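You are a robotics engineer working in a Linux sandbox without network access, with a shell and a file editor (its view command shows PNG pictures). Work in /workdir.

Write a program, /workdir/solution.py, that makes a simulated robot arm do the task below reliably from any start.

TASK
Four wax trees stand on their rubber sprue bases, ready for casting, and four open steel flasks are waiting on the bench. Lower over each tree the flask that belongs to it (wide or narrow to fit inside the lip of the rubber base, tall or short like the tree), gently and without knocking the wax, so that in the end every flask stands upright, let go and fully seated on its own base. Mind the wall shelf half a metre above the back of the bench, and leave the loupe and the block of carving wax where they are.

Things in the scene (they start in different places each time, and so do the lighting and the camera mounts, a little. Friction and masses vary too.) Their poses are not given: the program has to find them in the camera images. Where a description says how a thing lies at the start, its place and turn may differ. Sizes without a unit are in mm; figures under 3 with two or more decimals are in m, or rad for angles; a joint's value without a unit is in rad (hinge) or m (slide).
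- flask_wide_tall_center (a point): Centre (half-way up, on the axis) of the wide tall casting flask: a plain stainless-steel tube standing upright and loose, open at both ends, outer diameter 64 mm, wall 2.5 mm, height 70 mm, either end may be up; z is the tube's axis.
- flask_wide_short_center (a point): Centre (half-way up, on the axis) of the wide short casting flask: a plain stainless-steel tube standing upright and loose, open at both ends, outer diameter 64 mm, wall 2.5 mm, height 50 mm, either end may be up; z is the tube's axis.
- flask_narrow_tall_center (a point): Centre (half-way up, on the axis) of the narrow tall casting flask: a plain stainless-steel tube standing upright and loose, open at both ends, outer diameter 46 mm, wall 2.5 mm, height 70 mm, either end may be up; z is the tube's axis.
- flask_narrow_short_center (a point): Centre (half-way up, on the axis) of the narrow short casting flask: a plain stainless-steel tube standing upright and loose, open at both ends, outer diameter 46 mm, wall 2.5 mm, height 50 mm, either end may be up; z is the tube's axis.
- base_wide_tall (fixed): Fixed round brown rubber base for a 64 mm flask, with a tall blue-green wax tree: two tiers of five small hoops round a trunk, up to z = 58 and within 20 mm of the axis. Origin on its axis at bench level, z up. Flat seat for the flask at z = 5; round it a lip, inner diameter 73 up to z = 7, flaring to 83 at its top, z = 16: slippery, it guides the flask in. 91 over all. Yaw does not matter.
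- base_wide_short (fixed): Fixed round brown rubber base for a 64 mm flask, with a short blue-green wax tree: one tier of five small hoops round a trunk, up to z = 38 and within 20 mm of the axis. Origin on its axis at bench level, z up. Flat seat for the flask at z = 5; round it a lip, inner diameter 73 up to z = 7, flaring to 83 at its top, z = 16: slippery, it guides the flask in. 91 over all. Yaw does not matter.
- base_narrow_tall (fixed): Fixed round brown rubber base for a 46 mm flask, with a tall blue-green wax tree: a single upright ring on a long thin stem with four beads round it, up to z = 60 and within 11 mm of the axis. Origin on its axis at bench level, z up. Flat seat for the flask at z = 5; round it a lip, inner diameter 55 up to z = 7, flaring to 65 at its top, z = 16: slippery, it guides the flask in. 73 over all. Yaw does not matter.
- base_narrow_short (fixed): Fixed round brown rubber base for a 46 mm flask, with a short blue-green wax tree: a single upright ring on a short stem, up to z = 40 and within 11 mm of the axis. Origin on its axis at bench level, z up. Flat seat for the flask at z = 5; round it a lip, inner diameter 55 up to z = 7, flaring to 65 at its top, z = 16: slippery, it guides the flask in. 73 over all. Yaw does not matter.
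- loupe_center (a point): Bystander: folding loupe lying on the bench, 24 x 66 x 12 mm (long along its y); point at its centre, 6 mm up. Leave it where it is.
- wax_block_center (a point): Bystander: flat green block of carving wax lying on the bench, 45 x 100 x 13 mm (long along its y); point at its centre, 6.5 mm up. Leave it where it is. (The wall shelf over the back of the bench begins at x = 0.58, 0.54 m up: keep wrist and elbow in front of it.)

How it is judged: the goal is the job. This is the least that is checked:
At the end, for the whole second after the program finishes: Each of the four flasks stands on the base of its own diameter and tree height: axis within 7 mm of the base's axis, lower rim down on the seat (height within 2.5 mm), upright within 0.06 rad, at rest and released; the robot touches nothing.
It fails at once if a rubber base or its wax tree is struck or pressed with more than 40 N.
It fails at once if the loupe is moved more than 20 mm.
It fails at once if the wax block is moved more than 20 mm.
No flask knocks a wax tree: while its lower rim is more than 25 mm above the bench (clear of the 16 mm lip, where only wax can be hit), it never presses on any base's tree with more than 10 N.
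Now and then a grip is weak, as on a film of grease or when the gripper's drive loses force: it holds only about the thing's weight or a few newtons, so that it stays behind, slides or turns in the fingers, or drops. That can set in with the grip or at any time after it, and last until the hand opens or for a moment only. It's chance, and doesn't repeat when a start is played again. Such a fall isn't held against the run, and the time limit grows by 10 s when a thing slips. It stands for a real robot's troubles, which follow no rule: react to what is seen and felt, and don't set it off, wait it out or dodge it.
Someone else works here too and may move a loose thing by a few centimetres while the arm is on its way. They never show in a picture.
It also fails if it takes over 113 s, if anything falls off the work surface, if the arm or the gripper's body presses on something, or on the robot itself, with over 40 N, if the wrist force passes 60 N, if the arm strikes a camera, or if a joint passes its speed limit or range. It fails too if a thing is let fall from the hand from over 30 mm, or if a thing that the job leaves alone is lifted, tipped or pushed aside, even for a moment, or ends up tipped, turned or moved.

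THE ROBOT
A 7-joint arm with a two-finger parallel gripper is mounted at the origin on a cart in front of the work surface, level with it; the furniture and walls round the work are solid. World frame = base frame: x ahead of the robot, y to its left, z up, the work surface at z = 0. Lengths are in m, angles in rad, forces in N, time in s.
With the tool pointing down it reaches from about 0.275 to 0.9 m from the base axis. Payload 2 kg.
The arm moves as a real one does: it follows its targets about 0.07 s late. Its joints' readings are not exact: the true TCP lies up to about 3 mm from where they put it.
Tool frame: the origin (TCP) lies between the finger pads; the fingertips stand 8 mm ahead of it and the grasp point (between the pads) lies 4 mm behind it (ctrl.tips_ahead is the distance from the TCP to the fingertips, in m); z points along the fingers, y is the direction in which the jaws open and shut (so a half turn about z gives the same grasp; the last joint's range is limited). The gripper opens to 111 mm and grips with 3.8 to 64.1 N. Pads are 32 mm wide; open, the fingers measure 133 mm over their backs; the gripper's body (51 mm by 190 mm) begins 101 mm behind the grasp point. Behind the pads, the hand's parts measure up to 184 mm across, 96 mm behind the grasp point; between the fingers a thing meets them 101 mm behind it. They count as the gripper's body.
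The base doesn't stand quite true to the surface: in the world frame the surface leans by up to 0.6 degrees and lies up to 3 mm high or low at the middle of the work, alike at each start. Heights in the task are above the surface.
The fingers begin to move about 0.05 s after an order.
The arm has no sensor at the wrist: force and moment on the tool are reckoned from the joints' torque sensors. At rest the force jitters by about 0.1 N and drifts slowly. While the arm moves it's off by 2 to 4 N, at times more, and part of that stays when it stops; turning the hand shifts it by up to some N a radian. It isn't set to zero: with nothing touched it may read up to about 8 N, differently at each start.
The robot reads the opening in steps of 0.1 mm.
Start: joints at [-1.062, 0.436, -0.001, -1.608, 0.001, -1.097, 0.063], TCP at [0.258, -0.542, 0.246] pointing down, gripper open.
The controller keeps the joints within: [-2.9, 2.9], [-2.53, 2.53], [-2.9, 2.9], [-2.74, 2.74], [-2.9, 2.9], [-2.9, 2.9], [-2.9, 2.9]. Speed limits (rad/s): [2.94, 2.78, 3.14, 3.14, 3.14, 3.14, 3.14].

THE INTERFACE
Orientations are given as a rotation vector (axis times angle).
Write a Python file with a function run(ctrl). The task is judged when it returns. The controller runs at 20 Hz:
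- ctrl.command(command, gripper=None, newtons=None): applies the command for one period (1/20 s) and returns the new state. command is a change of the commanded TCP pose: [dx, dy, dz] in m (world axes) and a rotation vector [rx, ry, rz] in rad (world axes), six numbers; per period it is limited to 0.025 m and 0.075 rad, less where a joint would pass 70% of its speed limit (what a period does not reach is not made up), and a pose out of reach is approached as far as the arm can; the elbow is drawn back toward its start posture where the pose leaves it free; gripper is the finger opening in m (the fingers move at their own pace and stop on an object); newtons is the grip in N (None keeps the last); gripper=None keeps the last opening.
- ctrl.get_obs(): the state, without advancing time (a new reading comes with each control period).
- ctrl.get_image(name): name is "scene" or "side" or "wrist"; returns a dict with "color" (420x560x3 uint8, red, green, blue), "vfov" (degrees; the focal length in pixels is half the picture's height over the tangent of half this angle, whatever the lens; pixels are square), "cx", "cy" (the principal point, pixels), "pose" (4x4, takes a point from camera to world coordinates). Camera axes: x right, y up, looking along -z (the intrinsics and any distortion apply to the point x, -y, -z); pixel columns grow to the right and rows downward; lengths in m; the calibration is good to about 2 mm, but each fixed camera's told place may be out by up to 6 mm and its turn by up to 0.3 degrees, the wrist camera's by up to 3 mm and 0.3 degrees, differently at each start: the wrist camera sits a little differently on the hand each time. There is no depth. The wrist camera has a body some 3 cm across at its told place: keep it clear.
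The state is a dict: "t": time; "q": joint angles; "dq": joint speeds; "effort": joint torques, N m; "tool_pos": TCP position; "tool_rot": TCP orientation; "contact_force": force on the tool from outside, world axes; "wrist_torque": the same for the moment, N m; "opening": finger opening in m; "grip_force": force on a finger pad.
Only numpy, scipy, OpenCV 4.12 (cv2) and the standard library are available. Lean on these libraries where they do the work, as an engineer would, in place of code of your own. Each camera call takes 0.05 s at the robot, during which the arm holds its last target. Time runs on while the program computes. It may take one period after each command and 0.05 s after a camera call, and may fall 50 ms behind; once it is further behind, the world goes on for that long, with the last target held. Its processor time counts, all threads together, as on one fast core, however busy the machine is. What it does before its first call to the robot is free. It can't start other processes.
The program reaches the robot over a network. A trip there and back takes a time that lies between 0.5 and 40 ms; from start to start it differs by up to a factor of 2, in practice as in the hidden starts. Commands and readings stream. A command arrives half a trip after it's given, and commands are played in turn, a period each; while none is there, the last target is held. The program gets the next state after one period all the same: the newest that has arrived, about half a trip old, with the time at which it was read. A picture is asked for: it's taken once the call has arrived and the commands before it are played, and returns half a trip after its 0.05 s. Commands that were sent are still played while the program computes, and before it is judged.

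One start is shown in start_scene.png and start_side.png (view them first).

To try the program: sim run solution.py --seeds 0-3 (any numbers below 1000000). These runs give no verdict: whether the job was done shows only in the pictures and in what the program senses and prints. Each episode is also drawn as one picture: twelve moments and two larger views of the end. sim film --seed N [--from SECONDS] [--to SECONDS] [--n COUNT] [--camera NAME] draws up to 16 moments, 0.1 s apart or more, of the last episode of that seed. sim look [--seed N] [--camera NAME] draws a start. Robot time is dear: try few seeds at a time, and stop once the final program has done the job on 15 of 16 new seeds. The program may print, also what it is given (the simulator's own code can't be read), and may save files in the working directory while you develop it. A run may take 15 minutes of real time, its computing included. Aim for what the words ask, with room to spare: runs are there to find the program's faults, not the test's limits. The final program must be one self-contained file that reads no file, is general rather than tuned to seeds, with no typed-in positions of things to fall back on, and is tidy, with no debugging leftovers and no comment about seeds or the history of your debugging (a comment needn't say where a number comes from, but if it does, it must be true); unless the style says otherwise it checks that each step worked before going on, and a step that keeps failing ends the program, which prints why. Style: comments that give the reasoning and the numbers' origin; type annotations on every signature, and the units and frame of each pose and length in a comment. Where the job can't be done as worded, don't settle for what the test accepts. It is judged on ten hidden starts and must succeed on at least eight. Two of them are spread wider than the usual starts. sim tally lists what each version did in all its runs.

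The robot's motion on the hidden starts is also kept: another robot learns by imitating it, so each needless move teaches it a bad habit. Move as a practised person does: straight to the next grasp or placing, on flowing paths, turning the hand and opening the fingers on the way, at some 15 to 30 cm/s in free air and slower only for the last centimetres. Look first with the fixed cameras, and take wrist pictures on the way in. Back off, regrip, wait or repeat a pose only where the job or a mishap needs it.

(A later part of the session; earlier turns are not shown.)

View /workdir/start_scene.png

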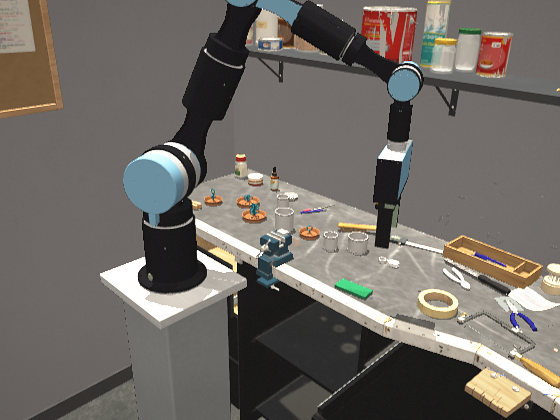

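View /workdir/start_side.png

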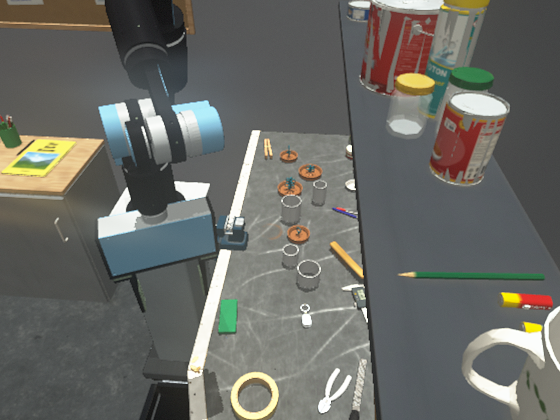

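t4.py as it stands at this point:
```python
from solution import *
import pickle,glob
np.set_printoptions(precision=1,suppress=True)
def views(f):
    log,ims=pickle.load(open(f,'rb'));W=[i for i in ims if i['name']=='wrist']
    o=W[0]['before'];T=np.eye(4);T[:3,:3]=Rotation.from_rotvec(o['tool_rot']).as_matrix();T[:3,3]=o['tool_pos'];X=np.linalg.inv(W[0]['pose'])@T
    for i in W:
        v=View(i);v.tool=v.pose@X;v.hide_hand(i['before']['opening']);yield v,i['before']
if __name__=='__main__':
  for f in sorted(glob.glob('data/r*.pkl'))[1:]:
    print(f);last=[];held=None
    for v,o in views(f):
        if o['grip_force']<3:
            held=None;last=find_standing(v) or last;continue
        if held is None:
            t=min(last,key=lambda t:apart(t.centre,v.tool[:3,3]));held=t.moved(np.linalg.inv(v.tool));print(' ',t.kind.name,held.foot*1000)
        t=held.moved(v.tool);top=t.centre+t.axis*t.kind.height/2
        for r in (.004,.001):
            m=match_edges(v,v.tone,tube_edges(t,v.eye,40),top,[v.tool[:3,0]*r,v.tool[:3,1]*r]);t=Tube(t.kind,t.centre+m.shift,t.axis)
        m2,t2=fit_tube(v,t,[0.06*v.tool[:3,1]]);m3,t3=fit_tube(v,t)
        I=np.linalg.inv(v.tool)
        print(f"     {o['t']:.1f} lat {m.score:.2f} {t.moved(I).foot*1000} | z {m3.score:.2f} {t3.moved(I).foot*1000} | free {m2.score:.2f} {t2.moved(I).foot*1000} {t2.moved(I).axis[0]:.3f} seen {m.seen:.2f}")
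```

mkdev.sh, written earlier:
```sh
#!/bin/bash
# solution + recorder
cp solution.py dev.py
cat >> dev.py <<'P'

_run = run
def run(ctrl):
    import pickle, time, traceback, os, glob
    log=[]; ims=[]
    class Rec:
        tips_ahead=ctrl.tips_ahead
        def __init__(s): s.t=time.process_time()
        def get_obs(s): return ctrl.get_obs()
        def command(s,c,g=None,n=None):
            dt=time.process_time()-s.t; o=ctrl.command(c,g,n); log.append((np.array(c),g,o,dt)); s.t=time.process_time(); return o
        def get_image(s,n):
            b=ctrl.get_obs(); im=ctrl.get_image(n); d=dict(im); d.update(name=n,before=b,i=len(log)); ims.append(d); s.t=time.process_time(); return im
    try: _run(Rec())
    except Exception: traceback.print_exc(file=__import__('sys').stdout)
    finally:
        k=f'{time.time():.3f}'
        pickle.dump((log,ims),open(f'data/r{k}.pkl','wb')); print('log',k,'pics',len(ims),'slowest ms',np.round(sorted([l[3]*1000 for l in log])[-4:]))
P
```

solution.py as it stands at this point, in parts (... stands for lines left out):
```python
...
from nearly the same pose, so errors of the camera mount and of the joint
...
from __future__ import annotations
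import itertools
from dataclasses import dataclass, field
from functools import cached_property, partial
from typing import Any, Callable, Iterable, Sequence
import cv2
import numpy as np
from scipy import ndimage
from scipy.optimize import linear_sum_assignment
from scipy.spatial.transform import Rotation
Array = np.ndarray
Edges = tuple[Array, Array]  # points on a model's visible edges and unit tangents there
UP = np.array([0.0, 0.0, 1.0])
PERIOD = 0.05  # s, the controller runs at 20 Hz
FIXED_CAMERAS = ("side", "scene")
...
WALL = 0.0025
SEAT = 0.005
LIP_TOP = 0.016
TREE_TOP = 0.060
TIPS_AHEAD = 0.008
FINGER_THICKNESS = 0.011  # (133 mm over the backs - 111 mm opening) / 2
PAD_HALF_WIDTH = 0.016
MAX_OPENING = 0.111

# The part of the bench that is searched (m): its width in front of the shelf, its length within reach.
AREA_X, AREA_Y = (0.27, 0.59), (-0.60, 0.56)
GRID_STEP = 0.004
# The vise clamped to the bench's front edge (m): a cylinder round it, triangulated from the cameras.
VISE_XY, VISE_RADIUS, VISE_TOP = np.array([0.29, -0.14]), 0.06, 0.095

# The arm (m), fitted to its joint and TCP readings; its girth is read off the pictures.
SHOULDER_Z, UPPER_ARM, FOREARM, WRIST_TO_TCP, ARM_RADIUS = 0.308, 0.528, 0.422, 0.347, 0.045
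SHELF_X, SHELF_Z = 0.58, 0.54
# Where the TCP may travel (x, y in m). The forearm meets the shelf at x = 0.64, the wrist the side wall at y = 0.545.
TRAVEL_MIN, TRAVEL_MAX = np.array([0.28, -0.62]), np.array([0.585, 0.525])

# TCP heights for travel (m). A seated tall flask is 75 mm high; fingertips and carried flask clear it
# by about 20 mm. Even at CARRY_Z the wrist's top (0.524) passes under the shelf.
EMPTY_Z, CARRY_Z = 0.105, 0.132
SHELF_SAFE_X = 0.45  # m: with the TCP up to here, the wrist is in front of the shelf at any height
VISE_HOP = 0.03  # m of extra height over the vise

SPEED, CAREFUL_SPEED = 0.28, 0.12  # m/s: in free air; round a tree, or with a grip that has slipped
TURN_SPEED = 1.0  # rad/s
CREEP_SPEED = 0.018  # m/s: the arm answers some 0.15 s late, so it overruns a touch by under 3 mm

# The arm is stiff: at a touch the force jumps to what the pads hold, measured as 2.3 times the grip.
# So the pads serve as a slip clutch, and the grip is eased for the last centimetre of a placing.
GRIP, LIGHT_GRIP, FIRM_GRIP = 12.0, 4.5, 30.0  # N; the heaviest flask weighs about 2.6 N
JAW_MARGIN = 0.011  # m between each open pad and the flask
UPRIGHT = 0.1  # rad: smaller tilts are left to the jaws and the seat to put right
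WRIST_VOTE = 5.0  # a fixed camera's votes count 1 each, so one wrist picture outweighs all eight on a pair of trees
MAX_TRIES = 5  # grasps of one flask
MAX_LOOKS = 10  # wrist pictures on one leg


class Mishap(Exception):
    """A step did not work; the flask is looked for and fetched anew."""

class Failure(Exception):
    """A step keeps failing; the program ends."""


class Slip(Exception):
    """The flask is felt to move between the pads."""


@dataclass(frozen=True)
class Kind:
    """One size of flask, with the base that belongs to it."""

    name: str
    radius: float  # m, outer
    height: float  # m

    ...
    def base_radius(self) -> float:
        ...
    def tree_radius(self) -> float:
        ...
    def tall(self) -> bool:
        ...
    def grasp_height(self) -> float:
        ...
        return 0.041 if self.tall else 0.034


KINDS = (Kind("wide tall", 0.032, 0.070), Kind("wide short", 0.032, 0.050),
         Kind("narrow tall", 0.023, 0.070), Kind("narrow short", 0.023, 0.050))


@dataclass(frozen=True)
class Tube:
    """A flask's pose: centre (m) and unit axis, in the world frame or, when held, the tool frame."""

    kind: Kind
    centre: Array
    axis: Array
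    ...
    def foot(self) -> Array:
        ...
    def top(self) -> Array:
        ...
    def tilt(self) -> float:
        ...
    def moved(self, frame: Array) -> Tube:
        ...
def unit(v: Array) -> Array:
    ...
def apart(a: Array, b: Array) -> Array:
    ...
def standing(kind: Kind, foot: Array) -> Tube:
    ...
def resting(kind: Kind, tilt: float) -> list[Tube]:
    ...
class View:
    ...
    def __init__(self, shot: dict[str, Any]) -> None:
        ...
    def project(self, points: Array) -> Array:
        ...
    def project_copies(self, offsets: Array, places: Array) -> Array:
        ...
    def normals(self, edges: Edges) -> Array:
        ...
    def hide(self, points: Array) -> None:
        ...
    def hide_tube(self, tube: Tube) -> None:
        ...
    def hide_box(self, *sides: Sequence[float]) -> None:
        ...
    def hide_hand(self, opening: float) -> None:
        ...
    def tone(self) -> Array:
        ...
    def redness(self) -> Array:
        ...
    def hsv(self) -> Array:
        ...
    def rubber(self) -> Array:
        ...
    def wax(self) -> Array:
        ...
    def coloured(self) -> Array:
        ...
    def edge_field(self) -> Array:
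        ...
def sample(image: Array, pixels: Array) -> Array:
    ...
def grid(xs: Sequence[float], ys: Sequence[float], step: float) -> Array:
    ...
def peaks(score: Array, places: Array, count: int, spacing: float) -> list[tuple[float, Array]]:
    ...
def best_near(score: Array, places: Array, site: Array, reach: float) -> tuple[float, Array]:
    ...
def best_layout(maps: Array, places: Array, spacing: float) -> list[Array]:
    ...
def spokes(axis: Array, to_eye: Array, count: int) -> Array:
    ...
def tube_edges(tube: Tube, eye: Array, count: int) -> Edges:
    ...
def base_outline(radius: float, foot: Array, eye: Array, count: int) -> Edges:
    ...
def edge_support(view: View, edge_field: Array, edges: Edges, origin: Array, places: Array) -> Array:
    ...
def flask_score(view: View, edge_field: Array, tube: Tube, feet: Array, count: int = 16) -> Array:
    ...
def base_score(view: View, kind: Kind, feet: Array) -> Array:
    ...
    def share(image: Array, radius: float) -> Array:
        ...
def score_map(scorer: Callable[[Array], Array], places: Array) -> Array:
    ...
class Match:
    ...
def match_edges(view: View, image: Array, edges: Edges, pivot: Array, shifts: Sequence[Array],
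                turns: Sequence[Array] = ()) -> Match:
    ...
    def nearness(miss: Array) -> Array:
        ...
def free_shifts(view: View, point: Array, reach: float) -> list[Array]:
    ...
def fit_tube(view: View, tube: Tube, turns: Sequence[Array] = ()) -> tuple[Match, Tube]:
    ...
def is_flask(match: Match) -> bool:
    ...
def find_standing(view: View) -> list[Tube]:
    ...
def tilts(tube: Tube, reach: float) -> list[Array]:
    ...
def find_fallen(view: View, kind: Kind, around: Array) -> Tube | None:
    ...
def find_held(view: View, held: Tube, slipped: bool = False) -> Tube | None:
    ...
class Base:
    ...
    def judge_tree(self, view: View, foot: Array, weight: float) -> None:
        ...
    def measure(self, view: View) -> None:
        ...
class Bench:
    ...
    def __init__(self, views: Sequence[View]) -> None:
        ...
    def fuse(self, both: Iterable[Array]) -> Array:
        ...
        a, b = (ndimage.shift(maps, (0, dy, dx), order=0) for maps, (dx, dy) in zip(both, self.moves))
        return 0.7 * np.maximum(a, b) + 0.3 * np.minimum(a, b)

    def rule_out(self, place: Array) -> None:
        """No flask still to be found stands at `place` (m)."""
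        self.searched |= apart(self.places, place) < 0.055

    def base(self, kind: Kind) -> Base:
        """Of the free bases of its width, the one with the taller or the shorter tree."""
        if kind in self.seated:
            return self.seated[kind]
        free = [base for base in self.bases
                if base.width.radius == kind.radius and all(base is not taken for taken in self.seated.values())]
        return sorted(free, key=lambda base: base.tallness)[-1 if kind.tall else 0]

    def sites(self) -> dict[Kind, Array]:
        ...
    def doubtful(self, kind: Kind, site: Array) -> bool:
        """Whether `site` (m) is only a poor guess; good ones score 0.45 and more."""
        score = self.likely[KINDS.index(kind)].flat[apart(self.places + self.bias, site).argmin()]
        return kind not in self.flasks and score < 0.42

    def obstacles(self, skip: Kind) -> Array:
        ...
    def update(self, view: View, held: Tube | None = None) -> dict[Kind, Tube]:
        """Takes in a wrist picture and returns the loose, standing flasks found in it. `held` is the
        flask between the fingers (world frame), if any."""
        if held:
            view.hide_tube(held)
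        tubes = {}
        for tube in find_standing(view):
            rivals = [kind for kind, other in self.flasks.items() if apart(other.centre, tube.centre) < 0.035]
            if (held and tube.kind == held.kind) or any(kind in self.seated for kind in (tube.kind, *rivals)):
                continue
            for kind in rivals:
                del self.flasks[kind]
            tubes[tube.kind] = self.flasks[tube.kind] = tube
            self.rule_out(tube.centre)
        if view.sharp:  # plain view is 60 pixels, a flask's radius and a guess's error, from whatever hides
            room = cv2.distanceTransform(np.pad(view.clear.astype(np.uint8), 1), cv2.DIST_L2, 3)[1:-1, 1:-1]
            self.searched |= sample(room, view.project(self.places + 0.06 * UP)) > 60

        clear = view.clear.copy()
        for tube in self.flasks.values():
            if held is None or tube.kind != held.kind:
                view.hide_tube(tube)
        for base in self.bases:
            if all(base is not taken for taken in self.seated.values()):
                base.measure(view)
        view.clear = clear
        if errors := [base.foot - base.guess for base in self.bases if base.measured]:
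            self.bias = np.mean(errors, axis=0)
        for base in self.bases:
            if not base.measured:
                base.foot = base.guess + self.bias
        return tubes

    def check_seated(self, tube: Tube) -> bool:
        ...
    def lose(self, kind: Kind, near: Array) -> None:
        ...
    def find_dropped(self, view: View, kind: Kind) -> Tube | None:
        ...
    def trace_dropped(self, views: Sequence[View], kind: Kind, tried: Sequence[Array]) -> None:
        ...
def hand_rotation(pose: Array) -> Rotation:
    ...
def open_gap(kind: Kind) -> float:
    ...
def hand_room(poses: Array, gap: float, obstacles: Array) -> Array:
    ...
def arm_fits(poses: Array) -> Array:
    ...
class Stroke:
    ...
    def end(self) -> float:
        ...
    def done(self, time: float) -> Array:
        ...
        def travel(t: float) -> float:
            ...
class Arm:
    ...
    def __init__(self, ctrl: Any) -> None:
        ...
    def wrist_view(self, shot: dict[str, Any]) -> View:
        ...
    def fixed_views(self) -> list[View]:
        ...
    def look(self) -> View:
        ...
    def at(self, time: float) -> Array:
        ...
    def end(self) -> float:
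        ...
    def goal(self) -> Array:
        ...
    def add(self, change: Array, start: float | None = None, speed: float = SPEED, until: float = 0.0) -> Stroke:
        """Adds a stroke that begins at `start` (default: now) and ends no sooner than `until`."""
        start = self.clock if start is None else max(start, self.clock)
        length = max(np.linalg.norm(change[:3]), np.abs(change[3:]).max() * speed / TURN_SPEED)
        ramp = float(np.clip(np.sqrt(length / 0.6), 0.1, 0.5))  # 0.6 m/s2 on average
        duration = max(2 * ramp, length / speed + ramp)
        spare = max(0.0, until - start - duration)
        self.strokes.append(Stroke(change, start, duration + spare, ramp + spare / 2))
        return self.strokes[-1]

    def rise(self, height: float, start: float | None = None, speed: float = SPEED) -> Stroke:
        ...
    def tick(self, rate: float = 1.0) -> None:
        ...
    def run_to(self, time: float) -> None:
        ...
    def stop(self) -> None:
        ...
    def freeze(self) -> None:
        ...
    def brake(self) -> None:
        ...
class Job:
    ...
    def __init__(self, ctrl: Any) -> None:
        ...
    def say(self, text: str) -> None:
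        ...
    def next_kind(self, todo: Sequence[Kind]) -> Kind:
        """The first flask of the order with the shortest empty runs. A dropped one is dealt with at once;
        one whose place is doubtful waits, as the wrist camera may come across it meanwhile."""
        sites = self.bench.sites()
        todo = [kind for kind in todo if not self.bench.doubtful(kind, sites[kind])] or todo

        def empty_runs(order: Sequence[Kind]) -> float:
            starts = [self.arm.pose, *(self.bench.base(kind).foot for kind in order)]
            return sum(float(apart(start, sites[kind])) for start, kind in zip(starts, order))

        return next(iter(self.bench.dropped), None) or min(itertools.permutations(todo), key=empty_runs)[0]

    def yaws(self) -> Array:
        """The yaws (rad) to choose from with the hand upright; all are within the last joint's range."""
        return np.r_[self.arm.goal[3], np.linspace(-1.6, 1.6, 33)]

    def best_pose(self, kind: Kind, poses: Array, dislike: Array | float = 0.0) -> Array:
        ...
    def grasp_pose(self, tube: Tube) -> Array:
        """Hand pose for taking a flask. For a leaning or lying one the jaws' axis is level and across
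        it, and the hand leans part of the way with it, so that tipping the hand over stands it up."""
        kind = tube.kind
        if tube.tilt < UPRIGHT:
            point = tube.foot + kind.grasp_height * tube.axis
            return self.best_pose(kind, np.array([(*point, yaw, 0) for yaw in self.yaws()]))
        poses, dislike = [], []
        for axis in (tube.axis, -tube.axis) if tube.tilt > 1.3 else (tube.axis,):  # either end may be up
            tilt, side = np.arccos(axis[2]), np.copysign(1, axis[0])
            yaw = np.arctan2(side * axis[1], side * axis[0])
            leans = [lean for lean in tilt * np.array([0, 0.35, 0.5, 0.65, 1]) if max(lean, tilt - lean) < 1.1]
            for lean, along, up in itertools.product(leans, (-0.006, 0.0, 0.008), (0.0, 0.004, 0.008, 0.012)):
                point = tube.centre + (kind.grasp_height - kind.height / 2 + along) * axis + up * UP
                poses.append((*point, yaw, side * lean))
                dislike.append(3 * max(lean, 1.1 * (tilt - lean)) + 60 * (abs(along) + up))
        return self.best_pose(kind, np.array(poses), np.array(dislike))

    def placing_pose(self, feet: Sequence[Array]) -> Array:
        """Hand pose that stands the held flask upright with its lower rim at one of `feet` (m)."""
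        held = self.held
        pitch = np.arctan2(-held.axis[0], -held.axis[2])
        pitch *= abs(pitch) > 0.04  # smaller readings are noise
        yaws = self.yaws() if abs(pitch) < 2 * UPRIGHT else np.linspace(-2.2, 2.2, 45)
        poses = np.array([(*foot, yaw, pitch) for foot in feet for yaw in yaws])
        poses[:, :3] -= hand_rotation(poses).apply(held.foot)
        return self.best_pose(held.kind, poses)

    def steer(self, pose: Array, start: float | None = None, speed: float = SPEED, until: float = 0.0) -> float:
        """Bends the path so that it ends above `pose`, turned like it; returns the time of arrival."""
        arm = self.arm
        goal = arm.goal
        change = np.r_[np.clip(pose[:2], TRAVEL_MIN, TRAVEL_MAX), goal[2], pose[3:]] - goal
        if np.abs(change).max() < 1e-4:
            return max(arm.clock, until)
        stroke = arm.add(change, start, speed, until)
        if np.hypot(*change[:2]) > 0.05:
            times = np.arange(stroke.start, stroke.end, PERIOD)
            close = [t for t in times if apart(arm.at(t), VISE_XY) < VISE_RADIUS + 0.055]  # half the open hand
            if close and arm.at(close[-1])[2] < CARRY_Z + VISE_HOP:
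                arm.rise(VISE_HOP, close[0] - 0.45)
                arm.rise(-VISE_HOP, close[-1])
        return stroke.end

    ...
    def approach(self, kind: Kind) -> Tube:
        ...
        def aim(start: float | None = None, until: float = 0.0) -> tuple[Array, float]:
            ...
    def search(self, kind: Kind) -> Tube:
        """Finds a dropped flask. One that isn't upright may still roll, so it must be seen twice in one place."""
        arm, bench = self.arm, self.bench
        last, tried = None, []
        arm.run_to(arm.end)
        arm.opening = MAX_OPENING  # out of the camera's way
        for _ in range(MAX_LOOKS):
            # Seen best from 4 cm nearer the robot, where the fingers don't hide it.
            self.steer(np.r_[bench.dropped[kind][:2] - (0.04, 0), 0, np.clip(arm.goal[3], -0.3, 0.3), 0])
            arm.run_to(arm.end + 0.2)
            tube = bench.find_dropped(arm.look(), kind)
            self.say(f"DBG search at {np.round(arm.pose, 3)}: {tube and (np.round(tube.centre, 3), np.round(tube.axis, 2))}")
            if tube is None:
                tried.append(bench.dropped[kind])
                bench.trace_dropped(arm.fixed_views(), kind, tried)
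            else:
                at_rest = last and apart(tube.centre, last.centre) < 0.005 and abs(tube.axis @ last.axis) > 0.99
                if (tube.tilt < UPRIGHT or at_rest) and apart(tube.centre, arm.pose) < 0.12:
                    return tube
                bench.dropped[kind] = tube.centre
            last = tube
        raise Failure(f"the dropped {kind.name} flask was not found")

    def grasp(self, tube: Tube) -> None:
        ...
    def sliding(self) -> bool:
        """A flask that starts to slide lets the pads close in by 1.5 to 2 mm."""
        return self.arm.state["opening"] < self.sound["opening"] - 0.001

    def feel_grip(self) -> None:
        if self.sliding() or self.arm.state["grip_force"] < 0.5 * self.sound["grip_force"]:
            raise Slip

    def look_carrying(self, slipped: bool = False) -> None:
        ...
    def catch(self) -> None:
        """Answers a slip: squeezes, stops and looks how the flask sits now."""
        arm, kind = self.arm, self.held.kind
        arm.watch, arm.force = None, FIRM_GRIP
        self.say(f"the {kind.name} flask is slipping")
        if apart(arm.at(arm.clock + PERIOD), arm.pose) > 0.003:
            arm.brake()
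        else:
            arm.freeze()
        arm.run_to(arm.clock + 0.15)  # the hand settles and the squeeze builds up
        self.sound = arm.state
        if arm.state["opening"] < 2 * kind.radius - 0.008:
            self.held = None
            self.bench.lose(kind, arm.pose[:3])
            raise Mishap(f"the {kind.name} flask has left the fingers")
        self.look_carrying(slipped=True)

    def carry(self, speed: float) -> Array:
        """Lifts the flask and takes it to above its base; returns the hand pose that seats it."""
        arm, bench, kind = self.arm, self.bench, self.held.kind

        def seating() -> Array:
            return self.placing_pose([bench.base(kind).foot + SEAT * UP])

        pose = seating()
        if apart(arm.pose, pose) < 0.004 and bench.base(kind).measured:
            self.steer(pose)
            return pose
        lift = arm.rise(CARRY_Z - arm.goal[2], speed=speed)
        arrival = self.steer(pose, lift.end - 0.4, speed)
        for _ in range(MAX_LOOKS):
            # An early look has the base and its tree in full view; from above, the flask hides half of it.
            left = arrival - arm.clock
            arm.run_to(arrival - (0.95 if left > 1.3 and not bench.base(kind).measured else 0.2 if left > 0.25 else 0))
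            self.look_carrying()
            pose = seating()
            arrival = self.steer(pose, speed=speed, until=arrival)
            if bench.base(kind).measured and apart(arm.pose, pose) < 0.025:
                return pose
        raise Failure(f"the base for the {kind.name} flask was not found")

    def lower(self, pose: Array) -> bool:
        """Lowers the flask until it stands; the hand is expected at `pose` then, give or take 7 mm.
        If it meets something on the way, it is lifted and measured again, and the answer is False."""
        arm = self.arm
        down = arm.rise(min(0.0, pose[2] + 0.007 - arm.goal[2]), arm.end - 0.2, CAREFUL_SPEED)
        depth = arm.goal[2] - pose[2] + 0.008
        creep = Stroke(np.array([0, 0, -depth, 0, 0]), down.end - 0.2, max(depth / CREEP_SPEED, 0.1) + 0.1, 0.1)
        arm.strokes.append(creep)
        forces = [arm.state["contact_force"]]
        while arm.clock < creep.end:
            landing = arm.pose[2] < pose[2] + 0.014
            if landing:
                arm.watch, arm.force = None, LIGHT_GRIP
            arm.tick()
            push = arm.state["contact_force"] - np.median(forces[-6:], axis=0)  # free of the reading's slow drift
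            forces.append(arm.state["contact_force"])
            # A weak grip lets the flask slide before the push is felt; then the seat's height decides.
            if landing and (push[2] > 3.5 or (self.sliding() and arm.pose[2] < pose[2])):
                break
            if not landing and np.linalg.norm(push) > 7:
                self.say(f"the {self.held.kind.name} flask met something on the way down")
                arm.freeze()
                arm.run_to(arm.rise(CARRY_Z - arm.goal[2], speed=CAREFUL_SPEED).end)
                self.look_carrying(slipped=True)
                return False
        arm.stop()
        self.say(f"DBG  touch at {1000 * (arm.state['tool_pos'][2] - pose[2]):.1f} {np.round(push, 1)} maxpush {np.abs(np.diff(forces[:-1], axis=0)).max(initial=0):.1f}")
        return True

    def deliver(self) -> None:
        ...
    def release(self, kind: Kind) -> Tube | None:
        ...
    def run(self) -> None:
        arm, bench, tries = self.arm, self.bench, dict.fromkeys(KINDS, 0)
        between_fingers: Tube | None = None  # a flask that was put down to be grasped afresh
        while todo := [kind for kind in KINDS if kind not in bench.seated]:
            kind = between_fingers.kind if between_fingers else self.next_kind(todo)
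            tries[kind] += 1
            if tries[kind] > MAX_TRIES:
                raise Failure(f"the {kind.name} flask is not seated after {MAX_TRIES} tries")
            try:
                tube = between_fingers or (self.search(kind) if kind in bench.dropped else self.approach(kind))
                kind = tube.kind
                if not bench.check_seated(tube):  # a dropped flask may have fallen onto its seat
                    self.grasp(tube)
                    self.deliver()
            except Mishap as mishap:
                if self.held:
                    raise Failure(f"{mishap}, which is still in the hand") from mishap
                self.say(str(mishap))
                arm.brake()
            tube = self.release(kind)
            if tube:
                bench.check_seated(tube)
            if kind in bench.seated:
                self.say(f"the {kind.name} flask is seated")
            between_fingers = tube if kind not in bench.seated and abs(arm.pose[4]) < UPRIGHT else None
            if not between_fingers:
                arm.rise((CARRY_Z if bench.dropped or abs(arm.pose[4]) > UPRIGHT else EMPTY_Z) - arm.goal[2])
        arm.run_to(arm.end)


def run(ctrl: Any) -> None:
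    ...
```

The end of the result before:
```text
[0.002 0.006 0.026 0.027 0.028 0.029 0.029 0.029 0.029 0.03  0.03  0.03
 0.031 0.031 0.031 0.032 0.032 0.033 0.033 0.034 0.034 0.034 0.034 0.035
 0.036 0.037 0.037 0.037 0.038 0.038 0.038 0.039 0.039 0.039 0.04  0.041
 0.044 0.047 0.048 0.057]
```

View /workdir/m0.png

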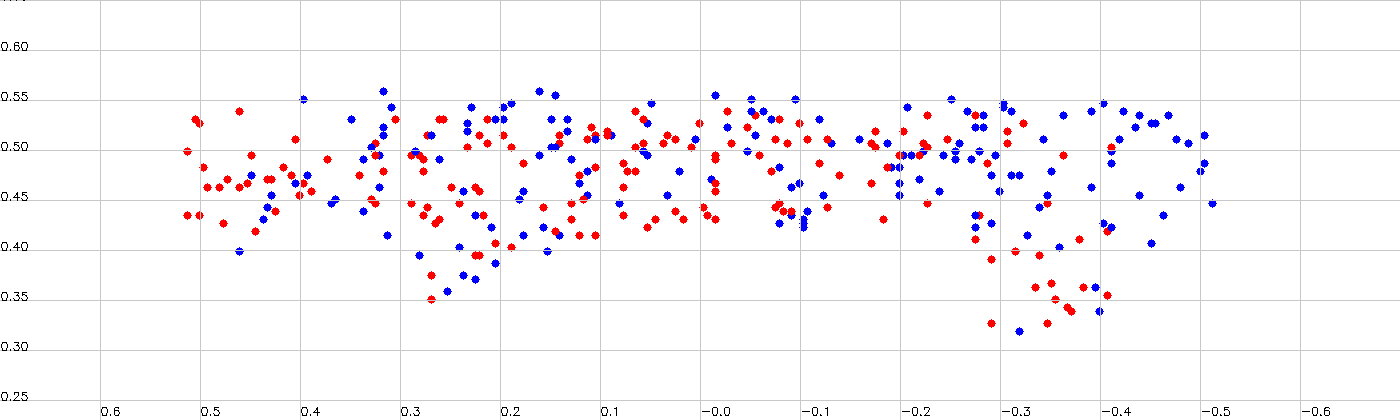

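```bash
cd /workdir && python3 - <<'P'
import pickle,glob,numpy as np
from scipy.spatial.transform import Rotation as R
np.set_printoptions(precision=3,suppress=True,linewidth=200)
for tag in ('003.706','095.294'):
    f=[g for g in sorted(glob.glob('data/r*.pkl')) if tag in g][-1]
    log,ims=pickle.load(open(f,'rb'))
    for c,g,o,dt in log:
        if o['tool_pos'][1]>.528: print(tag,round(o['t'],2),o['tool_pos'],np.round(o['contact_force'],1),np.round(R.from_rotvec(o['tool_rot']).as_euler('ZYX')[0],2))
P
```

```text
003.706 46.53 [0.575 0.528 0.104] [-0.1  2.5 -2.2] -0.29
003.706 46.58 [0.576 0.53  0.103] [-0.7  0.6 -2.2] -0.3
003.706 46.63 [0.577 0.533 0.105] [-0.1  1.6 -1.1] -0.3
003.706 46.68 [0.578 0.536 0.105] [ 1.   2.6 -0.9] -0.3
003.706 46.73 [0.577 0.536 0.105] [ 1.2  2.2 -0.9] -0.3
003.706 46.78 [0.573 0.534 0.103] [ 0.8  2.9 -1.3] -0.3
003.706 46.83 [0.566 0.53  0.102] [ 0.   2.9 -1.5] -0.3
003.706 56.16 [0.269 0.541 0.105] [-1.1  2.3 -2.2] -0.3
003.706 56.21 [0.269 0.552 0.105] [-1.   1.7 -2.1] -0.3
003.706 56.31 [0.268 0.564 0.103] [ -3.2 -24.4   4.8] -0.3
003.706 56.36 [0.268 0.562 0.102] [ -6.2 -26.3   3.2] -0.3
003.706 56.41 [0.268 0.56  0.102] [ -7.4 -39.1   7.9] -0.3
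003.706 56.46 [0.268 0.56  0.102] [ -4.9 -29.8   0.1] -0.3
003.706 56.51 [0.268 0.561 0.102] [-1.4 -7.4 -5.1] -0.3
003.706 56.56 [0.269 0.562 0.102] [-0.8  3.9 -2.6] -0.3
003.706 56.61 [0.269 0.558 0.102] [-1.   4.4 -1.4] -0.3
003.706 56.66 [0.268 0.55  0.102] [-1.1  3.5 -0.6] -0.29
003.706 56.76 [0.268 0.53  0.104] [-0.9  2.  -0.4] -0.3
003.706 58.97 [0.469 0.53  0.105] [-1.6  2.2 -1.5] -0.3
003.706 59.02 [0.479 0.539 0.105] [-1.8  1.  -1.1] -0.3
003.706 59.07 [0.489 0.548 0.105] [-1.   1.5 -2.1] -0.3
003.706 59.12 [0.497 0.556 0.105] [-0.6  2.2 -1.6] -0.3
095.294 60.4 [0.583 0.533 0.107] [-2.1 -0.9  1.7] -0.3
095.294 60.45 [0.583 0.545 0.107] [-2.7 -1.3  1.4] -0.3
```

```bash
cd /workdir && python3 - <<'P'
from solution import *
from t4 import views
import glob
np.set_printoptions(precision=3,suppress=True)
f=[g for g in sorted(glob.glob('data/r*.pkl')) if '740.801' in g][-1]
for v,o in views(f):
    for t,P in ((26.68,[(210,240),(140,52),(66,0),(175,145)]),(28.48,[(192,250),(105,25),(150,140)])):
        if abs(o['t']-t)<.02:
            for p in P:
                d=np.linalg.solve(v.matrix,np.r_[p,1]);print(t,p,v.eye-d*v.eye[2]/d[2],v.eye)
P
ls -t *.png pics | head -20; sim film --seed 20 --from 26 --to 29 --n 4 --camera scene
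```

```text
26.68 (210, 240) [0.477 0.566 0.   ] [0.554 0.47  0.321]
26.68 (140, 52) [0.672 0.567 0.   ] [0.554 0.47  0.321]
26.68 (66, 0) [0.732 0.615 0.   ] [0.554 0.47  0.321]
26.68 (175, 145) [0.581 0.566 0.   ] [0.554 0.47  0.321]
28.48 (192, 250) [0.5   0.564 0.   ] [0.557 0.481 0.227]
28.48 (105, 25) [0.663 0.565 0.   ] [0.557 0.481 0.227]
28.48 (150, 140) [0.585 0.564 0.   ] [0.557 0.481 0.227]
m0.png
m1.png
m2.png
m3.png
start_scene.png
start_side.png

pics:
film_33_10.png
film_33_9.png
film_33_8.png
film_33_6.png
film_29_25.png
film_29_20.png
film_29_15.png
film_29_11.png
film_25_18.png
film_25_17.png
film_25_16.png
film_25_15.png
picture: /workdir/pics/part_0_20.png
```

View /workdir/pics/part_0_20.png

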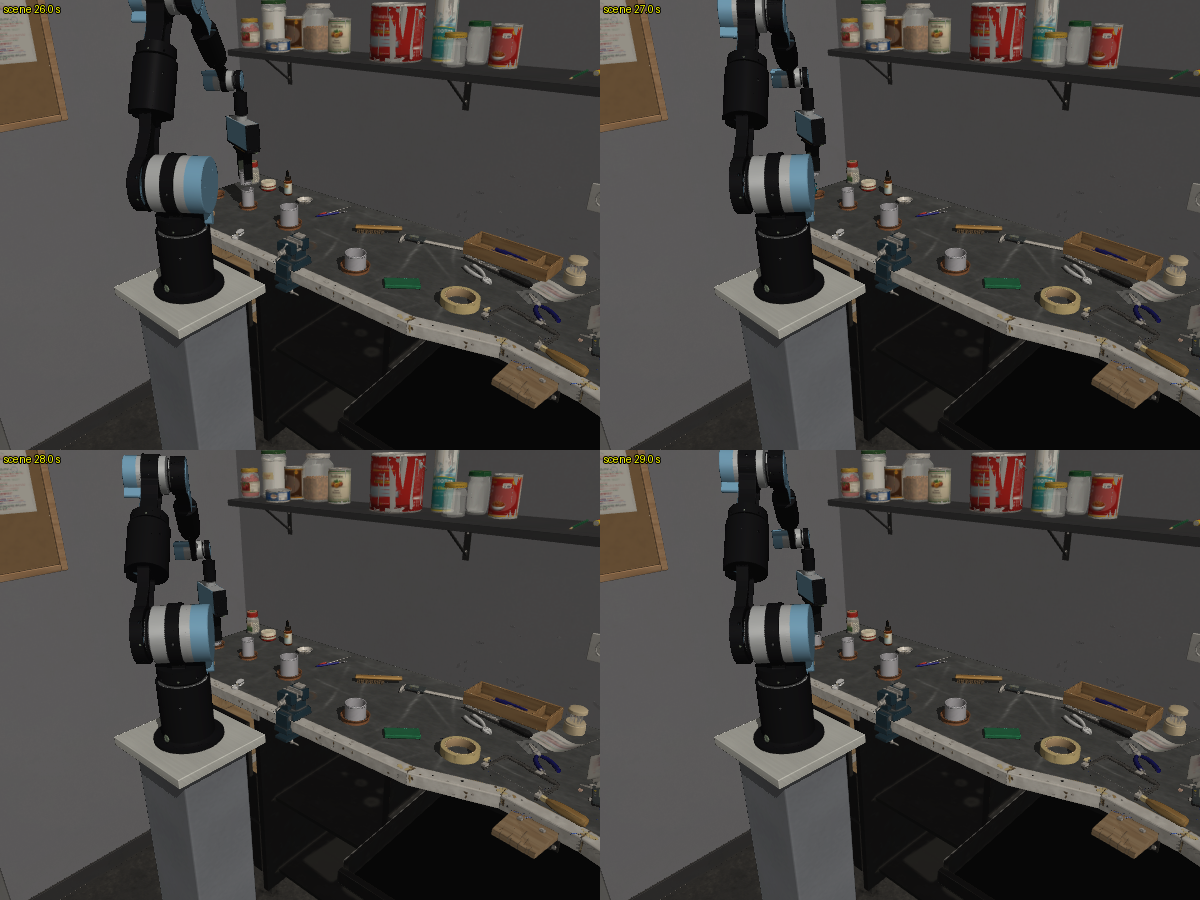

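```bash
cd /workdir && python3 - <<'P'
s=open('solution.py').read()
def rep(a,b):
    global s
    assert s.count(a)==1,(s.count(a),a)
    s=s.replace(a,b)
rep("AREA_X, AREA_Y = (0.27, 0.59), (-0.60, 0.56)","AREA_X, AREA_Y = (0.27, 0.60), (-0.60, 0.56)")
rep("""# Where the TCP may travel (x, y in m). The forearm meets the shelf at x = 0.64, the wrist the side wall at y = 0.545.
TRAVEL_MIN, TRAVEL_MAX = np.array([0.28, -0.62]), np.array([0.585, 0.525])""",
"""# Where the TCP may travel (x, y in m). The forearm meets the shelf at x = 0.64, the hand the side wall at y = 0.55.
TRAVEL_MIN, TRAVEL_MAX = np.array([0.28, -0.62]), np.array([0.60, 0.54])""")
rep("TURN_SPEED = 1.0  # rad/s\n","TURN_SPEED, LEAN_SPEED = 1.0, 0.4  # rad/s, hand upright and not: leaning swings the whole arm about\n")
rep("MAX_TRIES = 5  # grasps of one flask","MAX_LEAN = 1.1  # rad: the hand's body and the wrist then still clear the bench\nVANTAGE = 0.04  # m: from this much nearer the robot, the wrist camera sees past the fingers and what they hold\nMAX_TRIES = 6  # grasps of one flask")
rep("""        length = max(np.linalg.norm(change[:3]), np.abs(change[3:]).max() * speed / TURN_SPEED)
""","""        leaning = abs(self.goal[4]) + abs(change[4]) > UPRIGHT
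        turning = np.abs(change[3:]).max() / (LEAN_SPEED if leaning else TURN_SPEED)  # s
        length = max(np.linalg.norm(change[:3]), turning * speed)
""")
# trees
rep('''        if kind in self.seated:
            return self.seated[kind]
        free = [base for base in self.bases
                if base.width.radius == kind.radius and all(base is not taken for taken in self.seated.values())]
        return sorted(free, key=lambda base: base.tallness)[-1 if kind.tall else 0]
''','''        return self.seated.get(kind) or self.free_bases(kind)[-1 if kind.tall else 0]

    def unsure(self, kind: Kind) -> bool:
        """Whether the vote on which tree is which is closer than half the fixed cameras' eight."""
        free = self.free_bases(kind)
        return len(free) == 2 and free[1].tallness - free[0].tallness < 4
''')
rep('''    def base(self, kind: Kind) -> Base:
''','''    def free_bases(self, kind: Kind) -> list[Base]:
        """The bases of its width that have no flask yet, the shorter tree first."""
        free = [base for base in self.bases if base.width.radius == kind.radius and base not in self.seated.values()]
        return sorted(free, key=lambda base: base.tallness)

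    def base(self, kind: Kind) -> Base:
''')
rep("            if all(base is not taken for taken in self.seated.values()):\n","            if base not in self.seated.values():\n")
rep("@dataclass\nclass Base:","@dataclass(eq=False)\nclass Base:")
a=s.index("        pose = seating()\n        if apart(arm.pose, pose) < 0.004");b=s.index("    def lower(self")
s=s[:a]+'''        def known() -> bool:
            return bench.base(kind).measured and not bench.unsure(kind)

        def aim(start: float | None = None, until: float = 0.0) -> float:
            short = VANTAGE * bench.unsure(kind)  # in doubt, stop short for a clear look at the tree
            pose = seating()
            return self.steer(pose - short * np.array([np.cos(pose[3]), np.sin(pose[3]), 0, 0, 0]), start, speed, until)

        if known() and apart(arm.pose, seating()) < 0.004:  # already over the tree, after a slip
            aim()
            return seating()
        arrival = aim(arm.rise(CARRY_Z - arm.goal[2], speed=speed).end - 0.4)
        for _ in range(MAX_LOOKS):
            # An early look has the base and its tree in full view; from above, the flask hides half of it.
            left = arrival - arm.clock
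            arm.run_to(arrival - (0.95 if left > 1.3 and not known() else 0.2 if left > 0.25 else 0.0))
            self.look_carrying()
            arrival = aim(until=arrival)
            if known() and apart(arm.pose, arm.goal) < 0.025:
                return seating()
        raise Failure(f"the base for the {kind.name} flask could not be made out")

'''+s[b:]
# lying flasks
rep("""it, and the hand leans part of the way with it, so that tipping the hand over stands it up.\"\"\"""",
"""it, and the hand leans part of the way with it, so that tipping the hand over stands it up.
        Where the arm has no room to lean so far, the flask is taken from above, to be laid down elsewhere.\"\"\"""")
rep("""            leans = [lean for lean in tilt * np.array([0, 0.35, 0.5, 0.65, 1]) if max(lean, tilt - lean) < 1.1]
""","""            leans = [lean for lean in tilt * np.array([0, 0.35, 0.5, 0.65, 1]) if lean < MAX_LEAN]
""")
rep("dislike.append(3 * max(lean, 1.1 * (tilt - lean)) + 60 * (abs(along) + up))","dislike.append(3 * max(lean, 1.1 * (tilt - lean)) + 60 * (abs(along) + up) + 6 * (tilt - lean > MAX_LEAN))")
a=s.index("    def placing_pose");b=s.index("    def steer(")
s=s[:a]+'''    def placing_pose(self, feet: Sequence[Array]) -> Array:
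        """Hand pose that stands the held flask upright with its lower rim at one of `feet` (m). If that takes
        too much lean, it lays it there along the bench instead: lengthwise, the arm has room to lean."""
        held = self.held
        pitch, point = np.arctan2(-held.axis[0], -held.axis[2]), held.foot  # `point` is in the tool frame
        pitch *= abs(pitch) > 0.04  # smaller readings are noise
        yaws = self.yaws() if abs(pitch) < 2 * UPRIGHT else np.linspace(-2.2, 2.2, 45)
        if abs(pitch) > MAX_LEAN:
            pitch -= np.copysign(np.pi / 2, pitch)
            yaws, point, feet = (-np.pi / 2, np.pi / 2), held.centre, np.array(feet) + held.kind.radius * UP
        poses = np.array([(*foot, yaw, pitch) for foot in feet for yaw in yaws])
        poses[:, :3] -= hand_rotation(poses).apply(point)
        return self.best_pose(held.kind, poses)

'''+s[b:]
# search
a=s.index("        last, tried = None, []");b=s.index("            else:\n                at_rest")
s=s[:a]+'''        last, tried = None, []
        arm.opening = MAX_OPENING  # out of the camera's way
        for look in range(MAX_LOOKS):
            # One that only stayed behind is right below the hand, so the first look is from where it is.
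            in_place = look == 0 and apart(arm.goal, bench.dropped[kind]) < VANTAGE and abs(arm.goal[4]) < UPRIGHT
            if not in_place:
                arm.run_to(arm.rise(CARRY_Z - arm.goal[2]).end - 0.2)
                self.steer(np.r_[bench.dropped[kind][:2] - (VANTAGE, 0), 0, np.clip(arm.goal[3], -0.3, 0.3), 0])
            arm.run_to(arm.end + 0.2)
            tube = bench.find_dropped(arm.look(), kind)
            self.say(f"DBG search at {np.round(arm.pose, 3)}: {tube and (np.round(tube.centre, 3), np.round(tube.axis, 2))}")
            if tube is None:
                if not in_place:
                    tried.append(bench.dropped[kind])
                    bench.trace_dropped(arm.fixed_views(), kind, tried)
'''+s[b:]
rep('''        """A flask that starts to slide lets the pads close in by 1.5 to 2 mm."""''',
'''        """The tubes are slightly faceted: as friction fails, one held on its ridges turns onto its
        flats and lets the pads close in by up to 2 mm. Any other shows once it has left them."""''')
rep('< 0.5 * self.sound["grip_force"]','< 0.7 * self.sound["grip_force"]')
rep('''        if apart(arm.at(arm.clock + PERIOD), arm.pose) > 0.003:
            arm.brake()
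        else:
            arm.freeze()
        arm.run_to(arm.clock + 0.15)  # the hand settles and the squeeze builds up
        self.sound = arm.state
        if arm.state["opening"] < 2 * kind.radius - 0.008:
''','''        empty = 2 * kind.radius - 0.004  # m of opening
        if arm.state["opening"] < empty or apart(arm.at(arm.clock + PERIOD), arm.pose) > 0.003:
            arm.brake()
        else:  # lifting or lowering: any further lift would draw the pads off the flask
            arm.freeze()
            arm.run_to(arm.clock + 0.15)  # the hand settles and the squeeze builds up
        self.sound = arm.state
        if arm.state["opening"] < empty:
''')
rep('''        return next(iter(self.bench.dropped), None) or min(itertools.permutations(todo), key=empty_runs)[0]
''','''        dropped = [kind for kind in todo if kind in self.bench.dropped]
        return min(itertools.permutations(dropped or todo), key=empty_runs)[0]
''')
rep("return kind not in self.flasks and score < 0.42","return kind not in self.flasks and kind not in self.dropped and score < 0.42")
rep('''            kind = between_fingers.kind if between_fingers else self.next_kind(todo)
''','''            todo = [kind for kind in todo if tries[kind] < MAX_TRIES - 2] or todo  # the others may be in its way
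            kind = between_fingers.kind if between_fingers else self.next_kind(todo)
''')
rep('''                arm.rise((CARRY_Z if bench.dropped or abs(arm.pose[4]) > UPRIGHT else EMPTY_Z) - arm.goal[2])
''','''                arm.rise(max(0.0, (CARRY_Z if abs(arm.pose[4]) > UPRIGHT else EMPTY_Z) - arm.goal[2]))
''')
open('solution.py','w').write(s)
P
sed -i 's/_st\[.count.\]<DROPS and random.random()<.07/_st["count"]<DROPS and random.random()<.07/' mkdev.sh; ./mkdev.sh 1; sim run dev.py --seeds 8-9 | grep -v drawn
```

```text
seed 8: ran (35.84 s, 0.28 s of it while the program computed)
  peaks (forces smoothed over 0.04 s; joint_speed as a share of its limit): {'wrist_N': 8.16, 'joint_speed': 0.24}; upsets: ['flask_wide_tall was moved 16 mm at 2.3 s']
  printed:
      4.9 s  DBG holding wide short [ 0.5 -1.4 34.5] [ 0.001 -0.    -1.   ] 0.0632 pose [ 0.485  0.313  0.034 -0.3    0.   ]
      6.1 s  DBG  held True [ 0.6 -1.3 34.5] [ 0.001 -0.    -1.   ] base [512.  189.1   2.1]
      7.7 s  DBG  touch at -2.7 [-0.7  0.9 11.6] maxpush 1.5
      7.9 s  DBG  released 0.83 [ 0.8 -0.4  4.3] 0.002
      7.9 s  the wide short flask is seated
     10.1 s  DBG holding narrow short [ 0.8 -1.5 34.8] [ 0.001 -0.001 -1.   ] 0.0462 pose [ 0.379  0.188  0.031 -0.3    0.   ]
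     11.6 s  DBG  held True [ 0.8 -1.3 34.8] [ 0.001 -0.001 -1.   ] base [ 493.5 -205.4   -2.2]
     12.4 s  DBG  held True [ 1.  -1.4 34.8] [ 0.001 -0.001 -1.   ] base [ 491.6 -203.    -2.3]
     13.8 s  DBG  touch at 2.4 [-0.1  0.8  0.5] maxpush 1.2
     14.0 s  DBG  released 0.82 [ 1.7 -0.8  7.4] 0.006
     14.0 s  the narrow short flask is seated
     16.3 s  DBG holding wide tall [ 0.4 -1.4 41.7] [ 0.001 -0.    -1.   ] 0.0643 pose [ 0.476 -0.006  0.04  -0.3    0.   ]
    INJECT 17.47 [ 0.437 -0.112  0.133]
     17.6 s  the wide tall flask is slipping
     17.8 s  the wide tall flask has left the fingers
     18.6 s  DBG search at [ 0.412 -0.177  0.132 -0.3    0.   ]: (array([ 0.427, -0.151,  0.035]), array([ 0.01, -0.01,  1.  ]))
     20.0 s  DBG holding wide tall [-1.2 -1.5 41.8] [ 0.014  0.001 -1.   ] 0.0626 pose [ 0.427 -0.151  0.041 -0.3    0.   ]
     21.6 s  DBG  held True [-0.1 -1.3 41.8] [ 0.014  0.001 -1.   ] base [ 338.3 -371.7   -3.3]
     22.9 s  DBG  touch at 3.6 [-1.7 -0.1  7.7] maxpush 1.2
     23.0 s  DBG  released 0.78 [ 1.  -0.9  8. ] 0.007
     23.0 s  the wide tall flask is seated
     28.6 s  DBG holding narrow tall [ 0.9 -1.2 41.5] [ 0.001 -0.    -1.   ] 0.0464 pose [ 0.392  0.448  0.039 -0.3    0.   ]
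     32.0 s  DBG  held True [ 1.  -1.3 41.5] [ 0.001 -0.    -1.   ] base [ 409.1 -281.3   -1.5]
     33.6 s  DBG  touch at -3.4 [-0.3  0.9 10.4] maxpush 1.2
     33.8 s  DBG  released 0.79 [ 1.2 -0.6  6.1] 0.006
     33.8 s  the narrow tall flask is seated
    log 1799217559.357 pics 27 slowest ms [ 40.  42.  48. 263.]
seed 9: ran (16.59 s, 0.31 s of it while the program computed)
  peaks (forces smoothed over 0.04 s; joint_speed as a share of its limit): {'wrist_N': 18.03, 'joint_speed': 0.2}; upsets: ['flask_wide_tall was moved 22 mm at 1.3 s']
  printed:
      2.9 s  DBG holding wide tall [-0.7  0.7 41.2] [ 0. -0. -1.] 0.0634 pose [ 0.517 -0.379  0.042 -0.3    0.   ]
      3.1 s  the wide tall flask is slipping
      3.3 s  DBG  held True [-0.4  0.6 41.2] [ 0. -0. -1.] base [498. -52.   0.]
      3.6 s  DBG  touch at 0.7 [-0.9 -0.9  9. ] maxpush 0.5
      3.7 s  DBG  released 0.63 [  18.8 -328.4    1. ] 0.009
      4.3 s  DBG holding wide tall [-0.1  0.4 41.2] [-0.005  0.005 -1.   ] 0.0623 pose [ 0.517 -0.38   0.042 -0.3    0.   ]
      5.5 s  DBG  held True [-0.1  0.4 41.2] [-0.005  0.005 -1.   ] base [493.4 -62.5   0.7]
      6.3 s  DBG  held True [-0.   0.4 41.2] [-0.005  0.005 -1.   ] base [495.6 -64.2  -0.7]
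      7.6 s  DBG  touch at 1.8 [-0.9  1.4 12.6] maxpush 0.9
      7.8 s  DBG  released 0.78 [ 0.4 -0.7  7.3] 0.007
      7.8 s  the wide tall flask is seated
     10.2 s  DBG holding narrow tall [-0.3  0.8 41.5] [ 0.001 -0.001 -1.   ] 0.0464 pose [ 0.48  -0.199  0.041 -0.3    0.   ]
    INJECT 11.33 [ 0.467 -0.086  0.132]
     11.4 s  the narrow tall flask is slipping
     11.6 s  DBG  held True [18.   0.5 56.9] [-0.475 -0.001 -0.88 ] base [426.8 254.5  -0. ]
     12.3 s  the narrow tall flask met something on the way down
     12.5 s  DBG  held True [18.6  0.3 56.9] [-0.475 -0.001 -0.88 ] base [ 4.267e+02  2.546e+02 -1.000e-01]
     13.0 s  the narrow tall flask met something on the way down
     13.2 s  DBG  held True [16.5  1.  56.9] [-0.475 -0.001 -0.88 ] base [ 4.266e+02  2.546e+02 -1.000e-01]
     13.6 s  the narrow tall flask met something on the way down
     13.9 s  DBG  held True [11.8  0.8 56.9] [-0.376 -0.001 -0.927] base [ 4.266e+02  2.547e+02 -1.000e-01]
     14.2 s  the narrow tall flask met something on the way down
     14.4 s  DBG  held True [12.1  0.8 56.9] [-0.376 -0.001 -0.927] base [ 4.266e+02  2.547e+02 -1.000e-01]
     14.8 s  the narrow tall flask met something on the way down
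     15.0 s  DBG  held True [11.4  0.6 56.9] [-0.376 -0.001 -0.927] base [ 4.266e+02  2.547e+02 -1.000e-01]
     15.3 s  giving up: the narrow tall flask could not be put down
    log 1799217525.108 pics 20 slowest ms [ 56.  59.  60. 283.]
2 run
```

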